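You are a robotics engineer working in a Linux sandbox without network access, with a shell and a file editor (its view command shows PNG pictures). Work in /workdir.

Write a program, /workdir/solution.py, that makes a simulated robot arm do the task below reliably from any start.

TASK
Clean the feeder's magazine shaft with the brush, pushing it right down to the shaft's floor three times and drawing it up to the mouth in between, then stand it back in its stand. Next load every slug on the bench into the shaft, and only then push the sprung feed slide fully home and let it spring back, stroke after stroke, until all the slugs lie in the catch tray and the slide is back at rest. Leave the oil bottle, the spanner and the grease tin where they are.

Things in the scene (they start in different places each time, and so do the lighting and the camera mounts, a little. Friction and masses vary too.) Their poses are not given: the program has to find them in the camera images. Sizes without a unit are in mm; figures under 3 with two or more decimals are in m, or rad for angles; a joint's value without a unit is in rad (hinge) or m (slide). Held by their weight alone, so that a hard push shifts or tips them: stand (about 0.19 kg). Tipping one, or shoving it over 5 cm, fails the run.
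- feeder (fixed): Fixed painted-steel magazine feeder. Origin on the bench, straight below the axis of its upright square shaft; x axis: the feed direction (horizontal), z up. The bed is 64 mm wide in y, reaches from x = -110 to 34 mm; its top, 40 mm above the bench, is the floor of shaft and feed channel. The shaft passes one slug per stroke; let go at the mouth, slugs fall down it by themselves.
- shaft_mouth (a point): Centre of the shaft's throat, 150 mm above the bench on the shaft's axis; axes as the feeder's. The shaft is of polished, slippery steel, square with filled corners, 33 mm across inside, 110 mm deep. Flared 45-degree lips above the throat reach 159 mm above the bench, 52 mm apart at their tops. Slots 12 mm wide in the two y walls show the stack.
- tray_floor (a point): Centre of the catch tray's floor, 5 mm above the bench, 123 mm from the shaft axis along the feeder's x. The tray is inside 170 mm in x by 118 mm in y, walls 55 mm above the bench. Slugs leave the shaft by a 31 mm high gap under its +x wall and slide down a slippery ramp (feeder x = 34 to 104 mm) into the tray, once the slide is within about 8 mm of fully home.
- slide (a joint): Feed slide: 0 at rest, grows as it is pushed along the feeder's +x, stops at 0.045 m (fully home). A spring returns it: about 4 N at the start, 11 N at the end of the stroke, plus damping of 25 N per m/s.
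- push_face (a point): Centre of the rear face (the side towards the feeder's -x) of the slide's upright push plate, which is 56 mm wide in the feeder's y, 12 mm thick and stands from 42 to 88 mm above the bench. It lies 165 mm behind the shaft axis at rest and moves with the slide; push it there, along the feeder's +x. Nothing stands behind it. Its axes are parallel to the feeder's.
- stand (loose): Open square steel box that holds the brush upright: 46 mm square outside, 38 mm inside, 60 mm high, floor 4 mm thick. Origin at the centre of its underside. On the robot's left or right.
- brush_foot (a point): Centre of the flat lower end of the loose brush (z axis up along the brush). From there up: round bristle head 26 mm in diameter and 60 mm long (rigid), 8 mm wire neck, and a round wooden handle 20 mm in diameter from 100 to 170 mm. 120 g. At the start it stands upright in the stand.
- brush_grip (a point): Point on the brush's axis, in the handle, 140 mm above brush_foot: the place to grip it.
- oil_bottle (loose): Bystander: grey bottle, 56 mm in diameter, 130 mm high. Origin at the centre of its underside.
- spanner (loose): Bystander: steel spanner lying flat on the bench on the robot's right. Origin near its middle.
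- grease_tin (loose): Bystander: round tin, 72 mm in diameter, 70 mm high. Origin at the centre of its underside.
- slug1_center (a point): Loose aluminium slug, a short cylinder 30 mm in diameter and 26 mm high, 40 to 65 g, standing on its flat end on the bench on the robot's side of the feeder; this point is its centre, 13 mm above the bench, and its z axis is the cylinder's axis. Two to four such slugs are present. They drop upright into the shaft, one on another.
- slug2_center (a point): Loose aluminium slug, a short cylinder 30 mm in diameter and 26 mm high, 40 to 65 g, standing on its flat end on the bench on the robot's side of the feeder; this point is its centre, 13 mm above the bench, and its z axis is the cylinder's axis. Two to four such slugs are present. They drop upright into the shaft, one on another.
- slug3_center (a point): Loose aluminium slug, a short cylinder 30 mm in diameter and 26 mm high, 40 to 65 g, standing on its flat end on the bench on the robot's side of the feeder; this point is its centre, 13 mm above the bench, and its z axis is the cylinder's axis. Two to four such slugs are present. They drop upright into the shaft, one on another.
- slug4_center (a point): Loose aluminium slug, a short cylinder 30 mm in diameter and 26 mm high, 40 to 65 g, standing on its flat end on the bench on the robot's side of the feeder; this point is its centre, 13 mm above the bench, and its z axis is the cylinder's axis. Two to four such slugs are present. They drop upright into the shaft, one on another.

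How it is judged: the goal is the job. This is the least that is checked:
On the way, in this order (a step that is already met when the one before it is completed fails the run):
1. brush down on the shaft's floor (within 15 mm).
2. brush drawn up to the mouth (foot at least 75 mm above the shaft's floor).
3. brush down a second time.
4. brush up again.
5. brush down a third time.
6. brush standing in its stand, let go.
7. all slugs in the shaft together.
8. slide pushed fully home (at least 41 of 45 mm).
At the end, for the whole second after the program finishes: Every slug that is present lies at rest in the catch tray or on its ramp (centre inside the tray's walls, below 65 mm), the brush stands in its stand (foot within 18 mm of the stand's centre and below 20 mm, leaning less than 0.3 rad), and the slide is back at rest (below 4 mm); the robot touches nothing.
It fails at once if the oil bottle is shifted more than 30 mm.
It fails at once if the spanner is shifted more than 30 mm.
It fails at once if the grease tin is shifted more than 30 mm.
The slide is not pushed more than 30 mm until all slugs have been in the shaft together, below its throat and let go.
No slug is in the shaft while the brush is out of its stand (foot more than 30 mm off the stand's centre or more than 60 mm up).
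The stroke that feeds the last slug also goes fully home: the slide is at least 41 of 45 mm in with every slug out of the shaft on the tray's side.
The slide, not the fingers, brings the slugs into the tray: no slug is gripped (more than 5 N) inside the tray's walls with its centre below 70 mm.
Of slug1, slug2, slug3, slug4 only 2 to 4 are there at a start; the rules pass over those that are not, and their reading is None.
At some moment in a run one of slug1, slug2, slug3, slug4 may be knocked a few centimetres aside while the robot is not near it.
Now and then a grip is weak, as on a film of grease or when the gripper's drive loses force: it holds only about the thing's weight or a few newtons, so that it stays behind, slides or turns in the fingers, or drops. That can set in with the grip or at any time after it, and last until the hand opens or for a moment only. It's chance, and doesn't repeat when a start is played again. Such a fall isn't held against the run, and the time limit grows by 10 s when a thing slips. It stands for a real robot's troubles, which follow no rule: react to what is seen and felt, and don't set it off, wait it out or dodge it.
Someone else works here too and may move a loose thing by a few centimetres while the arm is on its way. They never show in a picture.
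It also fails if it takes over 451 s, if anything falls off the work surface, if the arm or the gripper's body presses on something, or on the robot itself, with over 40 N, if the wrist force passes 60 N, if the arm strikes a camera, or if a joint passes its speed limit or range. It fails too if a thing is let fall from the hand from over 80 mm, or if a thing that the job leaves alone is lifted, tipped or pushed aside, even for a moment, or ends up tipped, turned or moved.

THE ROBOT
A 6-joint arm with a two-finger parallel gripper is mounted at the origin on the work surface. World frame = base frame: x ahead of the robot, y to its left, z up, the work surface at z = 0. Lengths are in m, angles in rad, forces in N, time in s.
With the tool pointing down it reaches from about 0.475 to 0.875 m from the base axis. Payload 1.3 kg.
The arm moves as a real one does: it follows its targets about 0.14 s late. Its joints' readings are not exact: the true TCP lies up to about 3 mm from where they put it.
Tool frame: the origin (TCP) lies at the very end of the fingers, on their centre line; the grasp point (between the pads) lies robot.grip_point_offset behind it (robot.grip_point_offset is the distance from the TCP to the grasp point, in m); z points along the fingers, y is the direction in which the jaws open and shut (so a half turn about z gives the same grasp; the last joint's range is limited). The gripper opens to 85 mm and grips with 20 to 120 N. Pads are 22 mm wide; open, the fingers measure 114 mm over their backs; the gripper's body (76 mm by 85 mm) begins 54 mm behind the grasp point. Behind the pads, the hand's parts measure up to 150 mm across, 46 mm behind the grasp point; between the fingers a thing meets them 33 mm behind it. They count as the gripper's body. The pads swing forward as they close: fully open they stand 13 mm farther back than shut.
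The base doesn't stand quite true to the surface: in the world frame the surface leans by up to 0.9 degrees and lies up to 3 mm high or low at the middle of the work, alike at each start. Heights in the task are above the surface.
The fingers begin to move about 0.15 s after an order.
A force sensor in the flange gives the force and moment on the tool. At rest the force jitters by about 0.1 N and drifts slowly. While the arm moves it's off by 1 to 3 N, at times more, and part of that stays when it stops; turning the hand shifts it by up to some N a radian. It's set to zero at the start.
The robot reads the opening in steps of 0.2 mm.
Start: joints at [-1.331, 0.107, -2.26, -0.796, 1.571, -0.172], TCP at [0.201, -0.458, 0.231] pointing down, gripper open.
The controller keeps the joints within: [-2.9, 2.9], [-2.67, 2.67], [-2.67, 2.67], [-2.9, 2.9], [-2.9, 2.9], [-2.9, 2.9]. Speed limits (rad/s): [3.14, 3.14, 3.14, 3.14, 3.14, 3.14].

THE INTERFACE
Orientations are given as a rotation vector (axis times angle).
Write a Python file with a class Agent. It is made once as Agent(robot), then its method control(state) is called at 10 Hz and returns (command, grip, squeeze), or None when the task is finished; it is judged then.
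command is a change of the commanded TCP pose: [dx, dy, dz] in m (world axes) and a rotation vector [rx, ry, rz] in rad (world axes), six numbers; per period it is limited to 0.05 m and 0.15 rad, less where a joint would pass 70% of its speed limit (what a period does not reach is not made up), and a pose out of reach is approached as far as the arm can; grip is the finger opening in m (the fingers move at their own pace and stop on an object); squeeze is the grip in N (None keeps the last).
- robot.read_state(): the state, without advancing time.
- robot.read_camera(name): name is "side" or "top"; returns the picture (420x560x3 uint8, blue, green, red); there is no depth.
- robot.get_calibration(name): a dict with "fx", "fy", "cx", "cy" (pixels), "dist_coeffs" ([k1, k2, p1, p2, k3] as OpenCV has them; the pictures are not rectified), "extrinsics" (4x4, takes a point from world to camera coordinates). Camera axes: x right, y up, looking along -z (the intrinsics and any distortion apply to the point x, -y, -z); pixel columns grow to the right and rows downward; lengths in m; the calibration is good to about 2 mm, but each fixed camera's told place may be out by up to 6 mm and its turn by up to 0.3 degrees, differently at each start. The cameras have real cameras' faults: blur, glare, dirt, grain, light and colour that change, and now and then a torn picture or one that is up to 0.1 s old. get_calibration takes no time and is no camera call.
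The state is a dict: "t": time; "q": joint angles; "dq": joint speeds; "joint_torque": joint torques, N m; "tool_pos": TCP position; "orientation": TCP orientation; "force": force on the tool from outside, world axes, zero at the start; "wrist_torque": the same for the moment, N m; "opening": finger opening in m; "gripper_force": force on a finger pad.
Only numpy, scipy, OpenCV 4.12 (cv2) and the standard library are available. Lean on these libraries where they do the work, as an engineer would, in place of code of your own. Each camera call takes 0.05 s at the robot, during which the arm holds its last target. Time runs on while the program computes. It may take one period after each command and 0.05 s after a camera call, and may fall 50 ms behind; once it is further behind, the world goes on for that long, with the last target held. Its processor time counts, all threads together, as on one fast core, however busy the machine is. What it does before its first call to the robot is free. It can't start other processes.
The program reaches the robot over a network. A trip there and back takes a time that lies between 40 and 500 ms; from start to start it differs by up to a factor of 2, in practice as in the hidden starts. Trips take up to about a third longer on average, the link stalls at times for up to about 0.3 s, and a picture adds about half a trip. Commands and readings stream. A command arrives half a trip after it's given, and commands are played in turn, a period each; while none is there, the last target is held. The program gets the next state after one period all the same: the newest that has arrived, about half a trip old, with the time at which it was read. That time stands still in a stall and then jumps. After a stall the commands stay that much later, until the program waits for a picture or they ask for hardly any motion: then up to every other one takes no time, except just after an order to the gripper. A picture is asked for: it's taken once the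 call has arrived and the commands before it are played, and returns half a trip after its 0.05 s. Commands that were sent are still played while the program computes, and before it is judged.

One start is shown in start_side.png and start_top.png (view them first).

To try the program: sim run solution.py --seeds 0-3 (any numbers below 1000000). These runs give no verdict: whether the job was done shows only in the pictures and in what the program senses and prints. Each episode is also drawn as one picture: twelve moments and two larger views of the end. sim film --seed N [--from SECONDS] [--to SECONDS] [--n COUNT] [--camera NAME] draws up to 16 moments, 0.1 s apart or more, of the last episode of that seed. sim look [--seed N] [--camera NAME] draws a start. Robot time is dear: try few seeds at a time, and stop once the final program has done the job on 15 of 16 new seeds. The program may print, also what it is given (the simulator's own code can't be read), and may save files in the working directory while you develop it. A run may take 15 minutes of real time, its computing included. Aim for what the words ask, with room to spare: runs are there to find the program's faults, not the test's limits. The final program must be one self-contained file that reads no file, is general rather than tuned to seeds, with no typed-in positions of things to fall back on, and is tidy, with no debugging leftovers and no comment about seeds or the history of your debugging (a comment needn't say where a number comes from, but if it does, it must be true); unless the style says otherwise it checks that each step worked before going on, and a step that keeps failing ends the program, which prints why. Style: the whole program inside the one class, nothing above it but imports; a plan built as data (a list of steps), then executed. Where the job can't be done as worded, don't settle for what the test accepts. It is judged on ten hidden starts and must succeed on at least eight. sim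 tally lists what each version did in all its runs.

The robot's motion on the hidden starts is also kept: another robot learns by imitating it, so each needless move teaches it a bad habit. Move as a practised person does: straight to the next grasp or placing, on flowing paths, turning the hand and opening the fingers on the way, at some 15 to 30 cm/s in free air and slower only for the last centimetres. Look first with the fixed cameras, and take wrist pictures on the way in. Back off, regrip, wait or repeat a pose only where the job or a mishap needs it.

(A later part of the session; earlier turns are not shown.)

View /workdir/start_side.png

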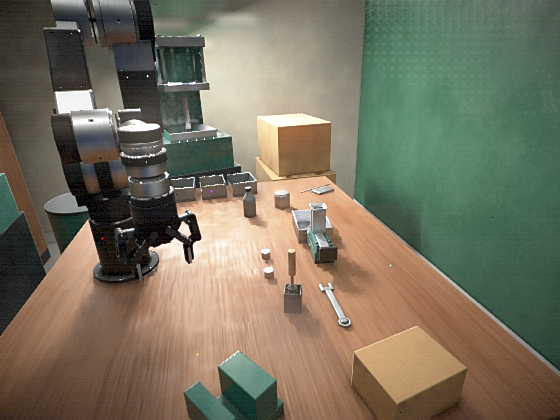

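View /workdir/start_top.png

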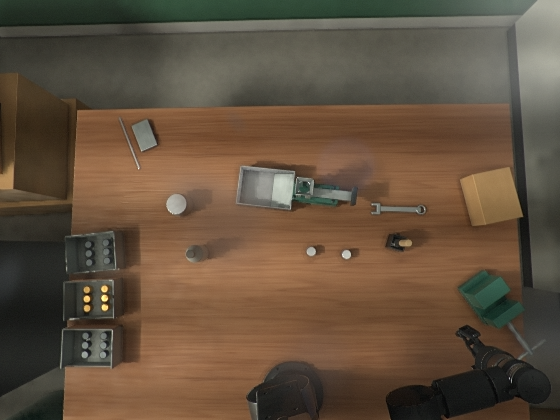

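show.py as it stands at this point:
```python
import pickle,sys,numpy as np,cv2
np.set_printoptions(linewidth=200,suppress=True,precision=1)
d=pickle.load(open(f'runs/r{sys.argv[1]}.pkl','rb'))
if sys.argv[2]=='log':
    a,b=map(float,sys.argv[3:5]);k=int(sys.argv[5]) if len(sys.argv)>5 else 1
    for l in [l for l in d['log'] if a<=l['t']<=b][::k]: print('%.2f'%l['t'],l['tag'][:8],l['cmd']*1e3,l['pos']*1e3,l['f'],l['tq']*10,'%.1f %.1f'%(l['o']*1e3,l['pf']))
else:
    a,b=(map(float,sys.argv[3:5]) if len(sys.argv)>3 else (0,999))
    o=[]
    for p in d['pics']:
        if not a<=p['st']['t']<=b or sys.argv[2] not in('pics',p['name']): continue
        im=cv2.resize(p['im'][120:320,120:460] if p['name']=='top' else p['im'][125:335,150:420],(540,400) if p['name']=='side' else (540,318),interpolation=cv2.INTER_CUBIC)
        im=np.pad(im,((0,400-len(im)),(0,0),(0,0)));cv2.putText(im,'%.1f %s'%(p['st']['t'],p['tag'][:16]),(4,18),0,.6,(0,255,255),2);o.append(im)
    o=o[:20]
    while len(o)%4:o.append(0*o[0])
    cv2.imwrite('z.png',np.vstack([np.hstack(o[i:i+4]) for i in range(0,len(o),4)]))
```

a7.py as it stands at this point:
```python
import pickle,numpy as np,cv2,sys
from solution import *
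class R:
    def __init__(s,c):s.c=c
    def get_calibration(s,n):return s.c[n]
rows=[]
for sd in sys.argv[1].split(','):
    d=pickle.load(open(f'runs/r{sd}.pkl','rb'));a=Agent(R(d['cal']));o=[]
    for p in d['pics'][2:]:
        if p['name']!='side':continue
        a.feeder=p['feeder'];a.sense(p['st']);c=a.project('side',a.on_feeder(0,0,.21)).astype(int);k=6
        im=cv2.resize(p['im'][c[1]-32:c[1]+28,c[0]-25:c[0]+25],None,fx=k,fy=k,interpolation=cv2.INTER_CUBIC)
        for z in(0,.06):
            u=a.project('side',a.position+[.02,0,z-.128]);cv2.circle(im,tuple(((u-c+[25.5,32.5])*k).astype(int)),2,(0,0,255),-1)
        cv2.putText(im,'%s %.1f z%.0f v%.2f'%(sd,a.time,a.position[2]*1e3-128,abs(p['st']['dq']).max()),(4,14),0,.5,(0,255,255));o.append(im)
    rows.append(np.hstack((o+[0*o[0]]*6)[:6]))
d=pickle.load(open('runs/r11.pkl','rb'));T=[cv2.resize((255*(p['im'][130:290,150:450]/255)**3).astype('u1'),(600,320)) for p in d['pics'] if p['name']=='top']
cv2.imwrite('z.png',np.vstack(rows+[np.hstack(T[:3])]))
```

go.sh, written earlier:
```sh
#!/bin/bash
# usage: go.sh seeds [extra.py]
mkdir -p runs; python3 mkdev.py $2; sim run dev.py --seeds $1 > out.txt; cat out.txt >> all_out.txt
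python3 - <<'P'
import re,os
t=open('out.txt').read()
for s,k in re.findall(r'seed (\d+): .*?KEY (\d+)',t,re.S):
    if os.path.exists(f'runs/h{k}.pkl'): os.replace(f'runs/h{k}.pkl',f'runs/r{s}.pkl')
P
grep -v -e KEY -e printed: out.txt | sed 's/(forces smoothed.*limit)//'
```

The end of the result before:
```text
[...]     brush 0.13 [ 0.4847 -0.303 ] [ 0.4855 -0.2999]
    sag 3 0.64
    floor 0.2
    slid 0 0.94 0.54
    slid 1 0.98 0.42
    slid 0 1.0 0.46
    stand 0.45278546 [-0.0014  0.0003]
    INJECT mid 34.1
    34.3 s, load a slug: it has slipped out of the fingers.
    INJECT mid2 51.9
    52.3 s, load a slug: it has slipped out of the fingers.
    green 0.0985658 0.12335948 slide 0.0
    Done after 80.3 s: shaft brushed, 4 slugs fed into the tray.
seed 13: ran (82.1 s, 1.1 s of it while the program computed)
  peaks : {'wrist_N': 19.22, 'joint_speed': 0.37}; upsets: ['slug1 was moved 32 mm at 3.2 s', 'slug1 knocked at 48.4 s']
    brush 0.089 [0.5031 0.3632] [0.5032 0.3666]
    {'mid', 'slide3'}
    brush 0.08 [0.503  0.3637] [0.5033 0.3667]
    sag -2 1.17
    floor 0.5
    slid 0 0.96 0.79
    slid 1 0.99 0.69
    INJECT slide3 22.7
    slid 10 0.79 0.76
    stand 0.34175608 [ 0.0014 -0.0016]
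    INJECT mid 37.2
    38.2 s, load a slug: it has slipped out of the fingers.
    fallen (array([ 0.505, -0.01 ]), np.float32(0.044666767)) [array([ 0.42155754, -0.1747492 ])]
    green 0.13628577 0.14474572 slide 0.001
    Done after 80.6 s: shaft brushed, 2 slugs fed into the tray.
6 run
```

```bash
cd /workdir; python3 show.py 22 log 31 38 2; echo; python3 show.py 5 log 26.5 30 2; echo; python3 show.py 7 log 12 16.2 2; python3 a7.py 7,5,13
```

View /workdir/z.png

```text
31.45 load a s [ 439.5 -138.1   59. ] [ 439.6 -140.7   60.2] [-0.3  0.4  0.6] [ 0.6 -0.1  0. ] 56.1 0.0
31.71 load a s [ 439.5 -116.1   51. ] [ 439.9 -140.8   60.3] [-0.6  0.4  0.7] [ 0.2 -0.1 -0.1] 56.1 0.0
31.91 load a s [439.5 -80.9  38.2] [ 439.7 -140.8   59.8] [-0.8  0.4  0.1] [0.2 0.1 0.1] 56.1 0.0
32.11 load a s [439.5 -69.2  22.1] [ 440.1 -134.5   57.6] [ 0.   0.1 -0.1] [-0.3  0.1 -0.1] 56.1 0.0
32.30 load a s [439.5 -69.2  12. ] [ 440.  -108.1   47.8] [-1.6 -0.2  0.4] [ 0.  -0.  -0.2] 56.1 0.0
32.50 load a s [439.5 -69.2  12. ] [439.7 -77.9  35.2] [-1.2  1.1  1.4] [ 0.3 -0.1 -0.1] 56.1 0.0
32.72 load a s [439.5 -69.2  12. ] [438.3 -68.1  17.5] [-1.2  0.4  0.8] [ 0.1 -0.4 -0.1] 56.1 0.0
32.91 load a s [439.5 -69.2  12. ] [438.7 -68.1  11.2] [-0.4  0.4  0.2] [ 0.1 -0.1  0. ] 54.5 0.0
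33.11 load a s [439.5 -69.2  15.5] [439.7 -68.8  12. ] [-0.4  0.1  0.2] [ 0.  -0.1 -0.1] 28.9 21.1
33.31 load a s [442.1 -68.7  43.1] [439.7 -69.   11.9] [-0.6  0.4  1.1] [ 0.7 -0.2 -0.1] 28.9 21.2
33.50 load a s [465.7 -63.8  88.7] [439.6 -69.1  11.8] [-0.4  0.3  0.2] [ 0.3 -0.1  0. ] 29.8 3.3
33.69 load a s [508.7 -55.  123. ] [439.2 -69.1  17.4] [-0.6  0.6 -0.3] [0.5 0.2 0.1] 29.8 2.3
33.91 load a s [503.6 -65.1 115.2] [444.5 -68.3  50.4] [-1.2  0.1 -0. ] [ 0.1  0.7 -0.1] 6.7 0.0
34.12 load a s [488.2 -95.3  91.5] [475.3 -62.6  95.9] [-0.9  1.8  0.2] [ 0.2  0.5 -0.1] 0.0 0.0
34.31 load a s [ 472.8 -125.5   67.9] [507.  -57.8 122.9] [0.4 1.1 1.4] [ 0.7 -1.  -0.1] 1.4 0.0
34.51 load a s [ 467.6 -135.5   60. ] [499.9 -70.4 110.2] [-0.2  2.   0.5] [ 0.5 -0.4  0.1] 30.8 0.0
35.31 load a s [ 463.3 -125.4   56. ] [ 467.7 -135.2   59.9] [-0.5  0.6  0.1] [ 0.3 -0.1  0. ] 56.1 0.0
35.50 load a s [450.3 -95.3  44.2] [ 467.7 -135.3   59.9] [-0.6  0.6  0.1] [ 0.2 -0.  -0. ] 56.1 0.0
35.69 load a s [440.1 -71.4  31.5] [ 467.4 -134.8   59.7] [-0.3  0.7  0.3] [-0. -0. -0.] 56.1 0.0
35.91 load a s [439.3 -69.5  15. ] [ 460.7 -119.1   53.4] [-0.2 -0.9  0. ] [-0.2 -0.2 -0. ] 56.1 0.0
36.11 load a s [439.3 -69.5  12. ] [447.5 -88.6  40.9] [-0.  -0.7  1.2] [ 0.5  0.2 -0.1] 56.1 0.0
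36.30 load a s [439.3 -69.5  12. ] [440.5 -71.5  27.4] [-0.2  0.1  1.1] [ 0.3 -0.1 -0.2] 56.1 0.0
36.52 load a s [439.3 -69.5  12. ] [438.  -69.   12.4] [-0.3  0.7  0.8] [ 0.  -0.3  0.1] 56.1 0.0
36.71 load a s [439.3 -69.5  12. ] [439.3 -69.3  12. ] [-0.8  0.5  0.8] [ 0.1 -0.3  0. ] 39.0 0.0
36.91 load a s [439.5 -69.4  25.9] [439.5 -69.3  12.2] [-0.   0.5  1.3] [-0.1 -0.5  0. ] 28.9 21.1
37.10 load a s [449.8 -67.3  66. ] [439.3 -69.4  11.9] [-0.4  0.8  1.1] [ 0.3 -0.6  0.1] 29.9 1.8
37.31 load a s [486.4 -59.8 106.7] [439.3 -69.6  13. ] [-0.2  0.9 -0.6] [ 0.2 -0.3  0.1] 29.9 1.7
37.50 load a s [507.3 -57.8 121.1] [439.8 -69.6  31.5] [-0.3  0.6 -0.8] [ 0.1  0.3 -0.1] 23.0 0.0
37.71 load a s [496.9 -77.9 105.3] [456.4 -66.1  74.4] [-1.6  0.9 -0.4] [ 0.1  0.9 -0. ] 0.0 0.0
37.91 load a s [ 478.8 -113.1   77.7] [494.2 -58.7 112.2] [ 0.5  1.4 -1.8] [ 0.4 -0.3 -0. ] 0.0 0.0

26.51 scrub th [655.3  33.2 173.5] [656.2  33.1 176.7] [0.7 0.3 5.5] [ 0.6  3.  -0.4] 19.3 23.1
26.72 scrub th [655.3  33.4 170.7] [656.9  33.  176.6] [0.2 0.2 9.3] [ 0.8  5.9 -0.4] 19.3 23.5
26.91 scrub th [655.3  33.5 171.2] [657.5  33.  176.6] [-0.5  0.7 11.5] [ 1.1  7.6 -0.2] 19.3 23.7
27.12 scrub th [655.3  33.5 196.1] [655.2  33.2 172.8] [ 2.3 -0.1  0.4] [ 0.2 -1.7 -0.5] 43.9 0.0
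27.31 scrub th [655.3  33.5 230.3] [655.1  33.2 170.5] [2.1 0.4 0.5] [ 0.1 -1.5 -0.4] 69.7 0.0
27.51 scrub th [655.3  33.5 262.9] [654.2  33.2 169.2] [ 2.3  0.1 -0.1] [ 0.3 -1.5 -0.5] 61.9 0.0
27.72 scrub th [655.3  33.5 275.5] [655.   33.1 195. ] [ 1.6 -0.3 -0.3] [ 0.1 -1.1 -0.4] 30.4 0.0
27.89 scrub th [655.3  33.5 275.5] [654.8  32.9 224.5] [ 2.8  1.1 -1.9] [ 0.1 -1.  -0.3] 17.5 19.5
28.73 scrub th [655.3  33.5 263.8] [655.2  33.4 274.7] [ 2.   0.1 -0.9] [ 0.3 -1.3 -0.3] 17.5 19.5
28.91 scrub th [655.3  33.5 235.4] [655.2  33.5 274.8] [ 2.   0.1 -1.2] [ 0.3 -1.3 -0.4] 17.5 19.5
29.10 scrub th [655.3  33.5 206.2] [655.3  33.5 274.9] [ 2.   0.2 -1.4] [ 0.3 -1.3 -0.3] 17.5 19.5

12.04 bring th [650.1  44.1 283.5] [649.8  44.9 310. ] [ 0.6 -0.8 -1. ] [-0.2 -0.4 -0.1] 19.3 24.3
12.24 bring th [650.1  44.1 283.5] [649.1  44.1 292.3] [ 0.8 -0.9 -1.5] [-0.2 -0.3 -0.1] 19.3 24.3
12.44 bring th [650.1  44.1 283.5] [650.1  44.1 287.1] [-0.3 -1.6 -1. ] [-0.2 -0.2 -0.1] 19.3 24.3
13.19 scrub th [650.1  44.1 280.1] [649.9  44.1 283.2] [ 0.5 -1.1 -1.1] [-0.1 -0.2 -0.1] 19.3 24.3
13.38 scrub th [650.1  44.1 254.8] [649.9  44.1 283.2] [ 0.5 -1.2 -1. ] [-0.1 -0.3 -0. ] 19.3 24.3
13.59 scrub th [650.1  44.1 223.5] [650.1  44.1 283. ] [ 0.6 -1.3 -1.1] [-0.1 -0.2 -0. ] 19.3 24.3
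13.79 scrub th [650.1  44.1 195.1] [650.6  44.2 272.9] [ 0.8 -1.8  0.3] [-0.2 -0.1 -0. ] 19.3 24.3
13.98 scrub th [650.1  44.1 186.2] [649.8  44.3 244.9] [ 0.3 -1.  -1.8] [-0.2 -0.2 -0. ] 19.3 24.3
14.19 scrub th [650.1  44.1 183.8] [649.8  44.3 213.3] [ 0.3 -2.   0.4] [-0.3 -0.3 -0.1] 19.3 24.3
14.39 scrub th [650.1  44.1 183.3] [648.7  44.2 189.4] [ 0.2 -1.1 -2.3] [-0.2  0.  -0.1] 19.3 24.3
14.59 scrub th [650.1  44.1 182.4] [650.4  44.2 185.5] [ 0.6 -1.3 -1.2] [-0.2 -0.3 -0.1] 19.3 24.3
14.78 scrub th [650.1  44.1 181.4] [650.2  44.2 184. ] [ 0.2 -1.8 -1.3] [-0.1 -0.3 -0.1] 19.3 24.3
14.99 scrub th [650.1  44.1 180.4] [650.1  44.2 183.1] [-0.1 -2.  -1.3] [-0.3 -0.2 -0.1] 19.3 24.3
15.19 scrub th [650.1  44.1 179.5] [650.   44.1 181.9] [ 0.5 -1.4 -1.2] [-0.2 -0.2 -0. ] 19.3 24.3
15.39 scrub th [650.1  44.1 178.5] [649.9  44.1 180.8] [ 0.7 -2.  -0.8] [-0.3 -0.2 -0.1] 19.3 24.3
15.59 scrub th [650.1  44.1 177.5] [649.9  44.1 179.9] [-0.1 -1.7 -1. ] [-0.3 -0.1 -0.1] 19.3 24.3
15.78 scrub th [650.1  44.1 176.5] [649.9  44.1 179. ] [ 0.5 -1.8 -1.1] [-0.2 -0.3 -0.1] 19.3 24.3
15.99 scrub th [650.1  44.1 175.5] [649.9  44.2 178. ] [ 0.1 -1.4 -0.7] [-0.2 -0.2 -0.1] 19.3 24.3
16.19 scrub th [650.1  44.1 174.5] [649.9  44.2 177. ] [ 0.3 -1.1 -1.4] [-0.2 -0.2 -0.1] 19.3 24.3
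```

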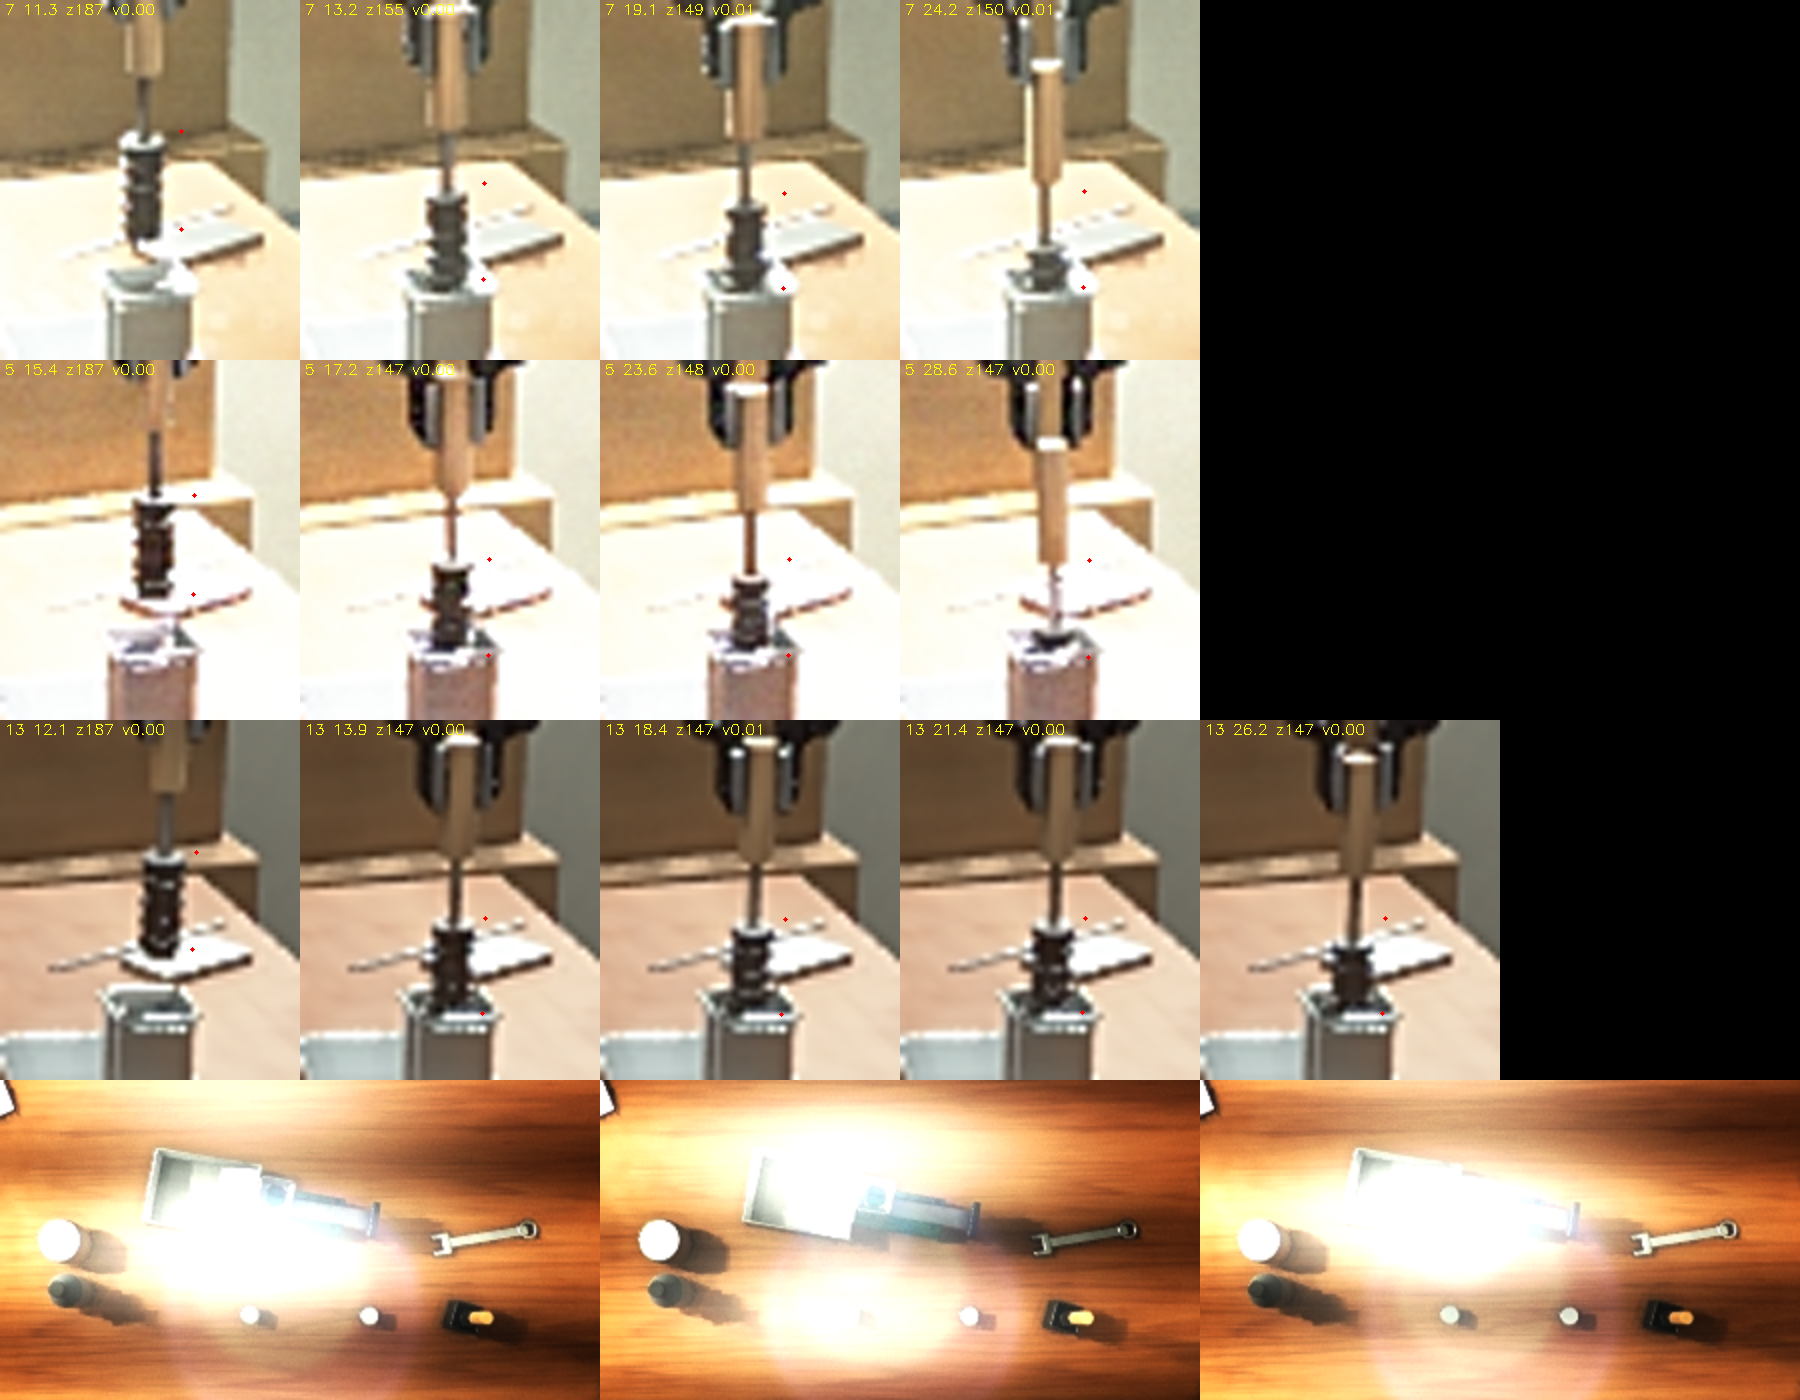

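```bash
cd /workdir && cat -n solution.py | sed -n 1,520p
```

```bash
cd /workdir && cat -n solution.py | sed -n '521,$p'
```

```bash
cd /workdir && cat x_inj.py go.sh mkdev.py ed.py ends.py show.py; sim tally | tail -30
```

```text
     1	from collections import deque
     2	from itertools import product
     3	
     4	import cv2
     5	import numpy as np
     6	from scipy.ndimage import map_coordinates, maximum_filter, uniform_filter1d
     7	from scipy.optimize import least_squares, minimize
     8	from scipy.spatial.transform import Rotation
     9	
    10	
    11	class Agent:
    12	    """Brushes out the feeder's shaft, loads the slugs and feeds them into the catch tray.
    13	
    14	    Everything is worked out in the bench frame: the world frame, levelled to the bench.
    15	    A step of the plan is a generator that yields one command per period. It raises Mishap
    16	    when a check fails, and is then started again from whatever state things are in.
    17	    """
    18	
    19	    class Mishap(Exception):
    20	        """A step did not work; the message says why."""
    21	
    22	    PERIOD = 0.1
    23	    TRIES = 4
    24	
    25	    # The work cell, as measured by touch and with the top camera.
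    26	    BENCH_HEIGHT, BENCH_LEAN = 0.011, (-0.0055, 0.0140, 0.0)
    27	    CAP_HEIGHT, CAP_RADIUS = 0.281, 0.0312    # the round cap on top of the wrist, above the TCP
    28	    SENSOR_HEIGHT = 0.213                     # the force sensor, above the TCP
    29	    HALF_FINGER = 0.0123
    30	
    31	    # The part of the bench that is searched.
    32	    CORNER, EXTENT = np.array([0.25, -0.55]), np.array([0.768, 1.1])
    33	
    34	    # The things. The feeder's parts are boxes: (from x, to x, half width, height).
    35	    FEEDER_PARTS = ((-0.165, -0.110, 0.028, 0.088), (-0.110, 0.035, 0.032, 0.074),
    36	                    (-0.029, 0.029, 0.029, 0.160), (0.035, 0.211, 0.062, 0.055))
    37	    SHAFT_FLOOR, THROAT, LIPS = 0.040, 0.150, 0.159
    38	    PUSH_FACE, TRAVEL = -0.165, 0.045
    39	    STAND_FLOOR, STAND_RIM = 0.004, 0.060
    40	    BRUSH_LENGTH, HANDLE_RADIUS, HEAD_RADIUS = 0.170, 0.010, 0.013
    41	    SLUG_RADIUS, SLUG_HEIGHT = 0.015, 0.026
    42	
    43	    # The way they are handled.
    44	    BRUSH_HOLD, SLUG_HOLD = 0.128, 0.012      # TCP above the underside of the thing held
    45	    MOST_SAG = 0.038                          # how far the brush can slide down and still be held
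    46	    PUSH_HEIGHT = 0.066
    47	    OPEN, SQUEEZE = 0.056, 20.0
    48	    FAST, ACCELERATION = 0.28, 0.7
    49	    MARGIN = 0.010
    50	
    51	    def __init__(self, robot):
    52	        self.robot = robot
    53	        self.lean = Rotation.from_rotvec(self.BENCH_LEAN)
    54	        self.origin = np.array([0.0, 0.0, self.BENCH_HEIGHT])
    55	        self.cameras = {name: self.told_camera(robot.get_calibration(name)) for name in ("top", "side")}
    56	        self.errors = {name: np.zeros(6) for name in self.cameras}
    57	        self.cap_sightings = []
    58	        self.rests = 0
    59	        self.commands = None
    60	        self.loads = deque(maxlen=12)         # the latest forces and moments at the wrist
    61	        self.grip = 0.085
    62	        self.held = None                      # width of the thing in the hand
    63	        self.hold = 0.0                       # how far it reaches below the TCP
    64	        self.aside = np.zeros(2)              # where its axis lies from the TCP's
    65	        self.brush_place = "stand"
    66	        self.floor = None                     # TCP height at which the brush meets the shaft's floor
    67	        self.doubt = 0.0                      # how much farther down the brush may reach
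    68	        self.brush_picture = None             # how the brush last sat in the fingers
    69	        self.lowest = np.inf                  # lowest TCP height of the present stroke
    70	        self.mouth_shift = np.zeros(2)        # where the shaft is felt, from where it is seen
    71	        self.slugs, self.total, self.loaded = [], 0, 0
    72	        self.bare = None                      # the pixels in which a slug may turn up
    73	        self.lost_at = None                   # where a thing last slipped out of the fingers
    74	        self.home = self.TRAVEL + 0.0085      # how far to push to reach the stop, as the arm gives a little
    75	        self.extra_strokes = 0
    76	
    77	    # ------------------------------------------------------------------ the plan
    78	
    79	    def control(self, state):
    80	        self.sense(state)
    81	        self.loads.append(self.load)
    82	        if self.commands is None:
    83	            self.target, self.target_turn, self.aim = self.position, self.turn, self.turn
    84	            self.commands = self.execute([
    85	                ("survey the bench", self.survey),
    86	                ("take the brush", self.take_brush),
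    87	                ("bring the brush to the shaft", self.enter_shaft),
    88	                *[("scrub the shaft", self.scrub)] * 3,
    89	                ("stand the brush in its stand", self.stow_brush),
    90	                ("count the slugs", self.count_slugs),
    91	            ])
    92	        command = next(self.commands, None)
    93	        return None if command is None else (command, self.grip, self.SQUEEZE)
    94	
    95	    def execute(self, plan):
    96	        """Runs the steps in turn. A step may return further steps, which then come next."""
    97	        while plan:
    98	            name, step = plan.pop(0)
    99	            for _ in range(self.TRIES):
   100	                try:
   101	                    plan[:0] = (yield from step()) or []
   102	                    break
   103	                except self.Mishap as mishap:
   104	                    print(f"{self.time:.1f} s, {name}: {mishap}.")
   105	            else:
   106	                print(f"Giving up: could not {name} in {self.TRIES} tries.")
   107	                return
   108	        print(f"Done after {self.time:.1f} s: shaft brushed, {self.loaded} slugs fed into the tray.")
   109	
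   110	    def survey(self):
   111	        yield from self.pause(1)
   112	        top, side = self.look("top"), self.look("side")
   113	        self.find_feeder(top, side)
   114	        self.empty_shaft = self.shaft_green(top)
   115	        self.slide_at_rest = self.slide_strip(top)
   116	        self.find_brush(top)
   117	        self.find_bystanders(top)
   118	        self.update_slugs(top)
   119	        self.bare = self.bare_bench(top)
   120	
   121	    # ------------------------------------------------------------------ the brush
   122	
   123	    def take_brush(self):
   124	        """Grips the brush where it stands, in its stand or in the shaft."""
   125	        self.let_go(0.07)
   126	        if self.lost_at is not None:
   127	            self.brush_place, self.lost_at = "shaft" if self.over_mouth(self.lost_at) else "stand", None
   128	        if self.brush_place == "shaft":
   129	            yield from self.pause(3)
   130	            yield from self.travel(self.on_feeder(0, 0, self.SHAFT_FLOOR + self.BRUSH_HOLD), speed=0.1)
   131	            yield from self.grasp(2 * self.HANDLE_RADIUS, self.BRUSH_HOLD)
   132	        else:
   133	            tip = self.STAND_FLOOR + self.BRUSH_LENGTH
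   134	            yield from self.watch(self.stand, ((0.034, 0.03), (0.015, tip)), tip + 0.03, self.find_brush, self.upright())
   135	            yield from self.travel((*self.brush, tip + 0.01), [((*self.brush, self.STAND_FLOOR + self.BRUSH_HOLD), 0.12, 0)])
   136	            self.grip = 0.0
   137	            yield from self.look_at_rest()
   138	            yield from self.grasp(2 * self.HANDLE_RADIUS, self.BRUSH_HOLD, self.brush)
   139	        self.floor, self.brush_picture, self.doubt = None, None, 0.004
   140	
   141	    def enter_shaft(self):
   142	        if self.held is None:
   143	            yield from self.take_brush()
   144	        if self.brush_place != "shaft":
   145	            yield from self.travel((*self.mouth() - self.aside, self.hold + self.LIPS + 0.028))
   146	            self.brush_place = "shaft"
   147	            yield from self.look_at_rest()
   148	            sag = self.measure_sag(self.look("side"))
   149	            self.check_grip()
   150	            if sag > 0.008:
   151	                self.hold, self.doubt = self.hold + sag, 0.008
   152	            else:
   153	                self.doubt += max(sag, 0)
   154	        yield from self.seat(self.mouth(), self.THROAT)
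   155	        self.brush_picture = self.brush_strip(self.look("side"))
   156	
   157	    def scrub(self):
   158	        """Pushes the brush down to the shaft's floor and draws it up to the mouth."""
   159	        if self.held is None:
   160	            yield from self.take_brush()
   161	        yield from self.push_brush_down()
   162	        floor = self.floor
   163	        if self.hold > self.BRUSH_HOLD + 0.008:
   164	            yield from self.take_brush()
   165	        yield from self.move([((*self.mouth() - self.aside, self.hold + self.THROAT - 0.0025), 0.18, 0)], self.dropped)
   166	        yield from self.pause(2)
   167	        picture = self.brush_strip(self.look("side"))
   168	        self.check_grip()
   169	        if self.lowest > floor + 0.003:
   170	            raise self.Mishap("the brush did not reach the floor")
   171	        sag = 0 if self.brush_picture is None else self.slid(self.brush_picture, picture)
   172	        self.brush_picture = picture
   173	        if sag > 0.003:
   174	            self.hold, self.doubt, self.floor = self.hold + sag, 0.005, None
   175	        if sag > 0.015:
   176	            raise self.Mishap("the brush has slid down in the fingers")
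   177	
   178	    def push_brush_down(self):
   179	        """Feels for the floor, unless it has been felt with the brush sitting in the fingers as it does now."""
   180	        axis = self.mouth() - self.aside
   181	        self.lowest = np.inf
   182	        if self.floor is not None:
   183	            yield from self.move([((*axis, self.floor + 0.007), 0.16, 0), ((*axis, self.floor), 0.03, 0)])
   184	            yield from self.pause(2)
   185	            return
   186	        near = self.SHAFT_FLOOR + self.hold + self.doubt
   187	        yield from self.move([((*axis, near + 0.006), 0.16, 0), ((*axis, near), 0.03, 0)])
   188	        calm = self.calm_load()
   189	        felt = yield from self.move([((*axis, self.SHAFT_FLOOR + self.BRUSH_HOLD - 0.008), 0.005, 0)],
   190	                                    lambda: self.load[2] - calm[2] > 4 and self.position[2] < near + 0.002)
   191	        if not felt:
   192	            self.let_go(self.OPEN)
   193	            raise self.Mishap("the brush gives way in the fingers")
   194	        self.hold = self.position[2] - self.SHAFT_FLOOR
   195	        self.floor = self.position[2] - 0.0008
   196	        print("floor", round(self.hold * 1e3 - 128, 1))
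   197	
   198	    def mouth(self):
   199	        return self.feeder[:2] + self.mouth_shift
   200	
   201	    def over_mouth(self, point):
   202	        return np.linalg.norm(point[:2] - self.mouth()) < 0.025
   203	
   204	    def stow_brush(self):
   205	        if self.held is None:
   206	            yield from self.take_brush()
   207	        lead = self.brush - self.stand
   208	        rise = yield from self.watch(self.stand, ((0.034, 0.03),), self.hold + self.STAND_RIM + 0.06, self.find_stand)
   209	        self.brush = self.stand + lead
   210	        yield from self.seat(self.brush, self.STAND_RIM)
   211	        self.brush_place = "stand"
   212	        down = self.hold + self.STAND_FLOOR + 0.0025
   213	        yield from self.move([((*self.target[:2], down + 0.006), 0.1, 0), ((*self.target[:2], down), 0.03, 0)])
   214	        self.let_go(self.OPEN)
   215	        top = yield from self.look_at_rest()
   216	        self.update_slugs(top)
   217	        if self.fit_stand(top, self.stand, 1)[0] < 0.3 * rise:
   218	            raise self.Mishap("the stand has shifted")
   219	
   220	    # ------------------------------------------------------------------ the slugs
   221	
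   222	    def count_slugs(self):
   223	        """Plans to load the slugs that are still out, or else to feed them."""
   224	        if self.loaded < self.total:
   225	            return [("load a slug", self.load_slug)] * (self.total - self.loaded) + [("count the slugs", self.count_slugs)]
   226	        if self.loaded < 2:
   227	            yield from self.search_bench()
   228	            if self.loaded == self.total:
   229	                raise self.Mishap("there are too few slugs to be seen")
   230	            return [("count the slugs", self.count_slugs)]
   231	        return [("push the slide home", self.stroke)] * self.loaded + [("empty the shaft", self.check_feeder)]
   232	
   233	    def load_slug(self):
   234	        if self.lost_at is not None and (yield from self.account_for_slug()):
   235	            return
   236	        if self.held is None:
   237	            yield from self.take_slug()
   238	        self.aside = seen = (self.upright() * self.aim.inv()).apply((*self.aside, 0))[:2]
   239	        yield from self.seat(self.mouth(), self.THROAT, self.upright())
   240	        self.mouth_shift = self.mouth_shift + 0.7 * (seen - self.aside)
   241	        self.let_go(self.OPEN)
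   242	        self.loaded += 1
   243	        yield from self.pause(3)
   244	
   245	    def take_slug(self):
   246	        self.let_go(self.OPEN)
   247	        if not self.slugs:
   248	            yield from self.search_bench()
   249	        if not self.slugs:
   250	            raise self.Mishap("a slug is missing")
   251	        slug = min(self.slugs, key=lambda slug: np.linalg.norm(slug - self.target[:2]))
   252	
   253	        def relocate(view):
   254	            near = [seen for seen in self.update_slugs(view) if np.linalg.norm(seen - slug) < 0.1]
   255	            if not near:
   256	                raise self.Mishap("the slug is not where it was")
   257	            return min(near, key=lambda seen: np.linalg.norm(seen - slug))
   258	
   259	        slug = yield from self.watch(slug, ((0.03, self.SLUG_HEIGHT),), 0.06, relocate, self.roomy_turn(slug), settle=False)
   260	        yield from self.travel((*slug, self.SLUG_HEIGHT + 0.008), [((*slug, self.SLUG_HOLD), 0.08, 0)], self.roomy_turn(slug))
   261	        yield from self.grasp(2 * self.SLUG_RADIUS, self.SLUG_HOLD, slug)
   262	        self.slugs = [other for other in self.slugs if other is not slug]
   263	
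   264	    def account_for_slug(self):
   265	        """Finds out where a slug that slipped has gone. Returns True if it has gone down the shaft."""
   266	        place, self.lost_at = self.lost_at, None
   267	        if place[2] < 0.05:
   268	            self.slugs.append(place[:2])
   269	            return False
   270	        if self.over_mouth(place):
   271	            yield from self.tamp()
   272	        yield from self.search_bench()
   273	        in_shaft = self.over_mouth(place) and self.loaded + len(self.slugs) < self.total
   274	        self.loaded += in_shaft
   275	        return in_shaft
   276	
   277	    def tamp(self):
   278	        """Nudges a slug that may have caught on the lips down the shaft, with the closed fingers."""
   279	        self.grip = 0.0
   280	        yield from self.travel((*self.mouth(), self.LIPS + 0.026))
   281	        calm = self.calm_load()
   282	        yield from self.move([((*self.mouth(), self.THROAT + 0.003), 0.006, 0)], lambda: self.load[2] - calm[2] > 10)
   283	        yield from self.move([((*self.mouth(), self.LIPS + 0.03), 0.1, 0)])
   284	
   285	    def search_bench(self):
   286	        """Moves the arm aside, looks over the bench in front of the feeder, and rights a slug that lies on its side."""
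   287	        self.grip = self.OPEN
   288	        middle = self.feeder[:2] * 0.75
   289	        sights = self.circle((0, 0), 1, 0) * (0.1, 0.24, 0) + (*middle, 0)
   290	        yield from self.travel(self.watch_point(middle, sights, 0.22, self.upright()), turn=self.upright())
   291	        top = yield from self.look_at_rest()
   292	        self.update_slugs(top)
   293	        fallen = self.find_fallen_slug(top)
   294	        print("fallen", fallen, self.slugs)
   295	        if fallen and self.loaded + len(self.slugs) < self.total:
   296	            yield from self.right_slug(*fallen)
   297	
   298	    def right_slug(self, centre, direction):
   299	        """Takes a slug that lies on its side across its round, tilts it, and lets it topple onto its end.
   300	
   301	        Where there is no room for that, it is taken by its ends and moved to where there is.
   302	        """
   303	        height = 0.006
   304	        holds = []
   305	        for across, shift in product((True, False), (0, 0.006, -0.006)):
   306	            yaw = direction + (0 if across else np.pi / 2)
   307	            place = np.array([*centre + shift * np.array([np.cos(yaw), np.sin(yaw)]), height])
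   308	            turn = self.upright((yaw - self.feeder[2] + np.pi / 2) % np.pi - np.pi / 2)
   309	            holds.append((min(self.clearance(place[None], turn)[0], 0.002), across, -abs(shift), len(holds), place, turn))
   310	        room, across, _, _, place, turn = max(holds)
   311	        if room < 0:
   312	            raise self.Mishap("a slug lies on its side where the fingers cannot reach it")
   313	        yield from self.travel(place + (0, 0, 0.035), [(place, 0.06, 0)], turn)
   314	        yield from self.grasp(2 * self.SLUG_RADIUS if across else self.SLUG_HEIGHT, height)
   315	        spots = np.array([(*self.feeder[:2] * share + (0, y), height) for share in (0.66, 0.72) for y in (-0.11, -0.06, 0.06, 0.11)])
   316	        spot = spots[np.argmax(self.clearance(spots, self.upright()))]
   317	        yield from self.travel(spot + (0, 0, 0.06), turn=self.upright())
   318	        if across:
   319	            self.aim = Rotation.from_rotvec(self.upright().apply((0, 1, 0)) * np.sign(spot[1] * self.upright().apply((0, 1, 0))[0])) * self.aim
   320	            yield from self.move([(spot + (0, 0, 0.05), 0.1, 0)])
   321	        yield from self.move([(spot + (0, 0, 0.013 if across else 0.002), 0.06, 0)])
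   322	        self.let_go(self.OPEN)
   323	        yield from self.pause(5)
   324	        yield from self.move([(spot + (0, 0, 0.06), 0.12, 0)])
   325	        self.aim = self.upright()
   326	        yield from self.move([(spot + (0, 0, 0.09), 0.1, 0)])
   327	        if not across:
   328	            raise self.Mishap("a slug still lies on its side")
   329	        self.slugs.append(spot[:2])
   330	
   331	    def roomy_turn(self, slug):
   332	        """The turn of the hand that has room around a slug and is closest to the usual one."""
   333	        def merit(angle):
   334	            room = self.clearance(np.array([[*slug, self.SLUG_HOLD]]), self.upright(angle))[0]
   335	            return min(room, self.MARGIN) - 0.001 * abs(angle)
   336	        return self.upright(max(np.radians(np.arange(-90, 91, 10)), key=merit))
   337	
   338	    # ------------------------------------------------------------------ the slide
   339	
   340	    def stroke(self):
   341	        """Pushes the slide with the closed fingers until its stop is felt, and lets it back."""
   342	        rest = self.PUSH_FACE - self.HALF_FINGER
   343	        forward = self.place((0, 0, self.feeder[2]), (1, 0, 0))
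   344	
   345	        def at(depth):
   346	            return self.on_feeder(rest + depth, 0, self.PUSH_HEIGHT)
   347	
   348	        def resistance():
   349	            return (self.idle_load - self.load)[:3] @ forward
   350	
   351	        if np.linalg.norm(self.target - at(0)) > 0.02:
   352	            self.grip = 0.0
   353	            yield from self.travel(at(-0.012), turn=self.upright())
   354	            self.idle_load = self.calm_load()
   355	        yield from self.pause(1)
   356	        yield from self.move([(at(0.002), 0.04, 0), (at(self.home - 0.007), 0.07, 0), (at(self.home), 0.03, 0)], lambda: resistance() > 25)
   357	        for _ in range(5):
   358	            yield from self.settle(lambda: resistance() > 16 and (self.position - at(0)) @ forward > self.TRAVEL - 0.005)
   359	            if resistance() > 15:
   360	                break
   361	            self.home += 0.0025
   362	            yield from self.move([(at(self.home), 0.02, 0)])
   363	        felt, depth = resistance() > 15, (self.position - at(0)) @ forward
   364	        print("stroke", round(resistance(), 1), round(depth * 1e3, 1), self.home)
   365	        yield from self.move([(at(-0.006), 0.09, 0)])
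   366	        if not felt or depth < self.TRAVEL - 0.005:
   367	            raise self.Mishap(f"the slide went in {depth * 1000:.0f} mm" + (" and stuck" if felt else " and met no stop"))
   368	
   369	    def check_feeder(self):
   370	        """Takes the hand away, and sees that the shaft is empty and the slide back at rest."""
   371	        yield from self.travel(self.on_feeder(self.PUSH_FACE - 0.06, 0, self.PUSH_HEIGHT + 0.05))
   372	        top = yield from self.look_at_rest()
   373	        print("green", self.empty_shaft, self.shaft_green(top), "slide", self.slide_depth(top))
   374	        if self.empty_shaft > 0.03 and self.shaft_green(top) < 0.5 * self.empty_shaft or self.slide_depth(top) > 0.005:
   375	            self.extra_strokes += 1
   376	            if self.extra_strokes > 2:
   377	                raise self.Mishap("the shaft is not empty or the slide has not come back")
   378	            return [("push the slide home", self.stroke), ("empty the shaft", self.check_feeder)]
   379	
   380	    # ------------------------------------------------------------------ handling
   381	
   382	    def grasp(self, width, hold, centre=None):
   383	        """Closes the fingers on a thing. The jaws centre it one way; the other way it stays where it stood."""
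   384	        self.grip = 0.0
   385	        for _ in range(15):
   386	            if self.pad_force > 10 or self.opening < width - 0.006:
   387	                break
   388	            yield from self.pause(1)
   389	        if abs(self.opening - width) > 0.005:
   390	            closed = self.opening
   391	            self.let_go(self.OPEN)
   392	            yield from self.pause(4)
   393	            raise self.Mishap(f"the fingers closed to {closed * 1000:.0f} mm")
   394	        along = self.turn.apply([1, 0, 0])[:2]
   395	        self.aside = np.zeros(2) if centre is None else along * ((centre - self.position[:2]) @ along)
   396	        self.held, self.hold = width, hold
   397	
   398	    def let_go(self, opening):
   399	        self.grip, self.held, self.hold, self.aside = opening, None, 0.0, np.zeros(2)
   400	
   401	    def dropped(self):
   402	        return self.held is not None and self.opening < self.held - 0.006
   403	
   404	    def check_grip(self):
   405	        if self.dropped():
   406	            self.lost_at = self.position
   407	            self.let_go(self.OPEN)
   408	            raise self.Mishap("it has slipped out of the fingers")
   409	
   410	    def seat(self, centre, rim, turn=None):
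   411	        """Lowers the thing in the hand just into an opening, and feels that it has gone in."""
   412	        seated = self.hold + rim - 0.0025
   413	        axis = centre - self.aside
   414	        yield from self.travel((*axis, seated + 0.022), [((*axis, seated + 0.008), 0.08, 0), ((*axis, seated), 0.03, 0)], turn)
   415	        calm = self.calm_load()
   416	        for _ in range(6):
   417	            yield from self.settle()
   418	            self.check_grip()
   419	            force, moment = np.split(self.load - calm, 2)
   420	            sideways = np.array([-moment[1], moment[0]]) / (self.SENSOR_HEIGHT + self.hold)
   421	            print("seat", force.round(1), moment.round(2))
   422	            if force[2] < 4:
   423	                if np.linalg.norm(sideways) > 0.7:
   424	                    self.aside = self.aside - 0.001 * sideways / np.linalg.norm(sideways)
   425	                return
   426	            moment = moment + np.cross((0, 0, self.SENSOR_HEIGHT + self.hold), force)
   427	            touch = np.array([-moment[1], moment[0]])
   428	            self.aside = self.aside + 0.002 * touch / np.linalg.norm(touch)
   429	            axis = centre - self.aside
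   430	            yield from self.move([((*self.target[:2], seated + 0.006), 0.05, 0.002), ((*axis, seated + 0.006), 0.05, 0.002), ((*axis, seated), 0.03, 0)])
   431	        yield from self.move([((*axis, seated + 0.02), 0.08, 0)])
   432	        raise self.Mishap("it does not go in")
   433	
   434	    def watch(self, goal, rings, height, find, turn=None, settle=True):
   435	        """Stops just short of a thing, leaving it in view, and finds it; failing that, farther off."""
   436	        for slack in (0.0, 0.045, 0.09):
   437	            sights = np.vstack([self.circle(goal, radius + slack, level, 12) for radius, level in rings])
   438	            yield from self.travel(self.watch_point(goal, sights, height, turn or self.aim), turn=turn)
   439	            view = (yield from self.look_at_rest()) if settle else self.look("top")
   440	            try:
   441	                return find(view)
   442	            except self.Mishap as mishap:
   443	                failure = mishap
   444	                print("watch failed", mishap)
   445	        raise failure
   446	
   447	    # ------------------------------------------------------------------ motion
   448	
   449	    def sense(self, state):
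   450	        level = self.lean.inv()
   451	        self.time = state["t"]
   452	        self.position = level.apply(state["tool_pos"] - self.origin)
   453	        self.turn = level * Rotation.from_rotvec(state["orientation"])
   454	        self.load = level.apply([state["force"], state["wrist_torque"]]).ravel()
   455	        self.opening, self.pad_force = state["opening"], state["gripper_force"]
   456	        self.still = np.abs(state["dq"]).max() < 0.02
   457	        self.lowest = min(self.lowest, self.position[2])
   458	
   459	    def calm_load(self):
   460	        """What the wrist has read of late, before the contact to come."""
   461	        return np.median(self.loads, axis=0)
   462	
   463	    def upright(self, angle=0.0):
   464	        """The hand pointing down, its jaws across the feed direction or at an angle to that."""
   465	        yaw = (self.feeder[2] + np.pi / 4) % np.pi - 5 * np.pi / 4
   466	        return Rotation.from_euler("xz", [np.pi, yaw + angle])
   467	
   468	    def command(self, target, turn):
   469	        change = self.lean.apply([target - self.target, (turn * self.target_turn.inv()).as_rotvec()]).ravel()
   470	        self.target, self.target_turn = target, turn
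   471	        return change
   472	
   473	    def pause(self, periods):
   474	        for _ in range(periods):
   475	            yield np.zeros(6)
   476	
   477	    def settle(self, done=None):
   478	        """Waits for the readings to show that the arm has played all its commands."""
   479	        for _ in range(20):
   480	            if done is not None and done() or self.still and np.linalg.norm(self.position - self.target) < 0.009:
   481	                return
   482	            yield from self.pause(1)
   483	
   484	    def path(self, stops):
   485	        """Points and speed limits along stops (point, speed up to it, rounding of its corner)."""
   486	        corners = np.array([self.target] + [point for point, _, _ in stops], float)
   487	        legs = np.diff(corners, axis=0)
   488	        lengths = np.linalg.norm(legs, axis=1) + 1e-9
   489	        pieces, limits = [corners[:1]], [0.0]
   490	        for k, (_, speed, rounding) in enumerate(stops):
   491	            cut = 0 if k + 1 == len(stops) else min(rounding, (0.5 if k else 0.9) * lengths[k], 0.5 * lengths[k + 1])
   492	            entry = corners[k + 1] - legs[k] * cut / lengths[k]
   493	            piece = np.linspace(pieces[-1][-1], entry, int(np.linalg.norm(entry - pieces[-1][-1]) / 0.001) + 3)[1:]
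   494	            if cut > 0:
   495	                leave = corners[k + 1] + legs[k + 1] * cut / lengths[k + 1]
   496	                u = np.linspace(0, 1, int(cut / 0.0005) + 3)[1:, None]
   497	                piece = np.vstack([piece, (1 - u) ** 2 * entry + 2 * u * (1 - u) * corners[k + 1] + u ** 2 * leave])
   498	            pieces.append(piece)
   499	            limits += [speed] * len(piece)
   500	        points = np.vstack(pieces)
   501	        distinct = np.r_[True, np.linalg.norm(np.diff(points, axis=0), axis=1) > 1e-7]
   502	        return points[distinct], np.array(limits)[distinct]
   503	
   504	    def move(self, stops, stop=None):
   505	        """Flows through the stops, turning to the aim on the way. Returns True if stop() cut it short."""
   506	        points, speeds = self.path(stops)
   507	        if len(points) < 3:
   508	            points, speeds = np.array([self.target] * 3), np.ones(3)
   509	        steps = np.diff(points, axis=0)
   510	        gaps = np.linalg.norm(steps, axis=1) + 1e-9
   511	        bend = np.linalg.norm(np.diff(steps / gaps[:, None], axis=0), axis=1) / np.maximum(gaps[1:], 0.0005)
   512	        speeds[1:-1] = np.minimum(speeds[1:-1], np.sqrt(1.5 * self.ACCELERATION / (bend + 1e-6)))
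   513	        speeds[[0, -1]] = 0
   514	        ramp = 2 * self.ACCELERATION * np.r_[0, np.cumsum(gaps)]
   515	        squared = np.minimum(np.minimum.accumulate(speeds ** 2 - ramp) + ramp,
   516	                             np.minimum.accumulate((speeds ** 2 + ramp)[::-1])[::-1] - ramp)
   517	        speeds = np.sqrt(np.maximum(squared, 1e-10))
   518	        times = np.r_[0, np.cumsum(2 * gaps / (speeds[1:] + speeds[:-1]))]
   519	        first_turn = self.target_turn
   520	        twist = (self.aim * first_turn.inv()).as_rotvec()
```

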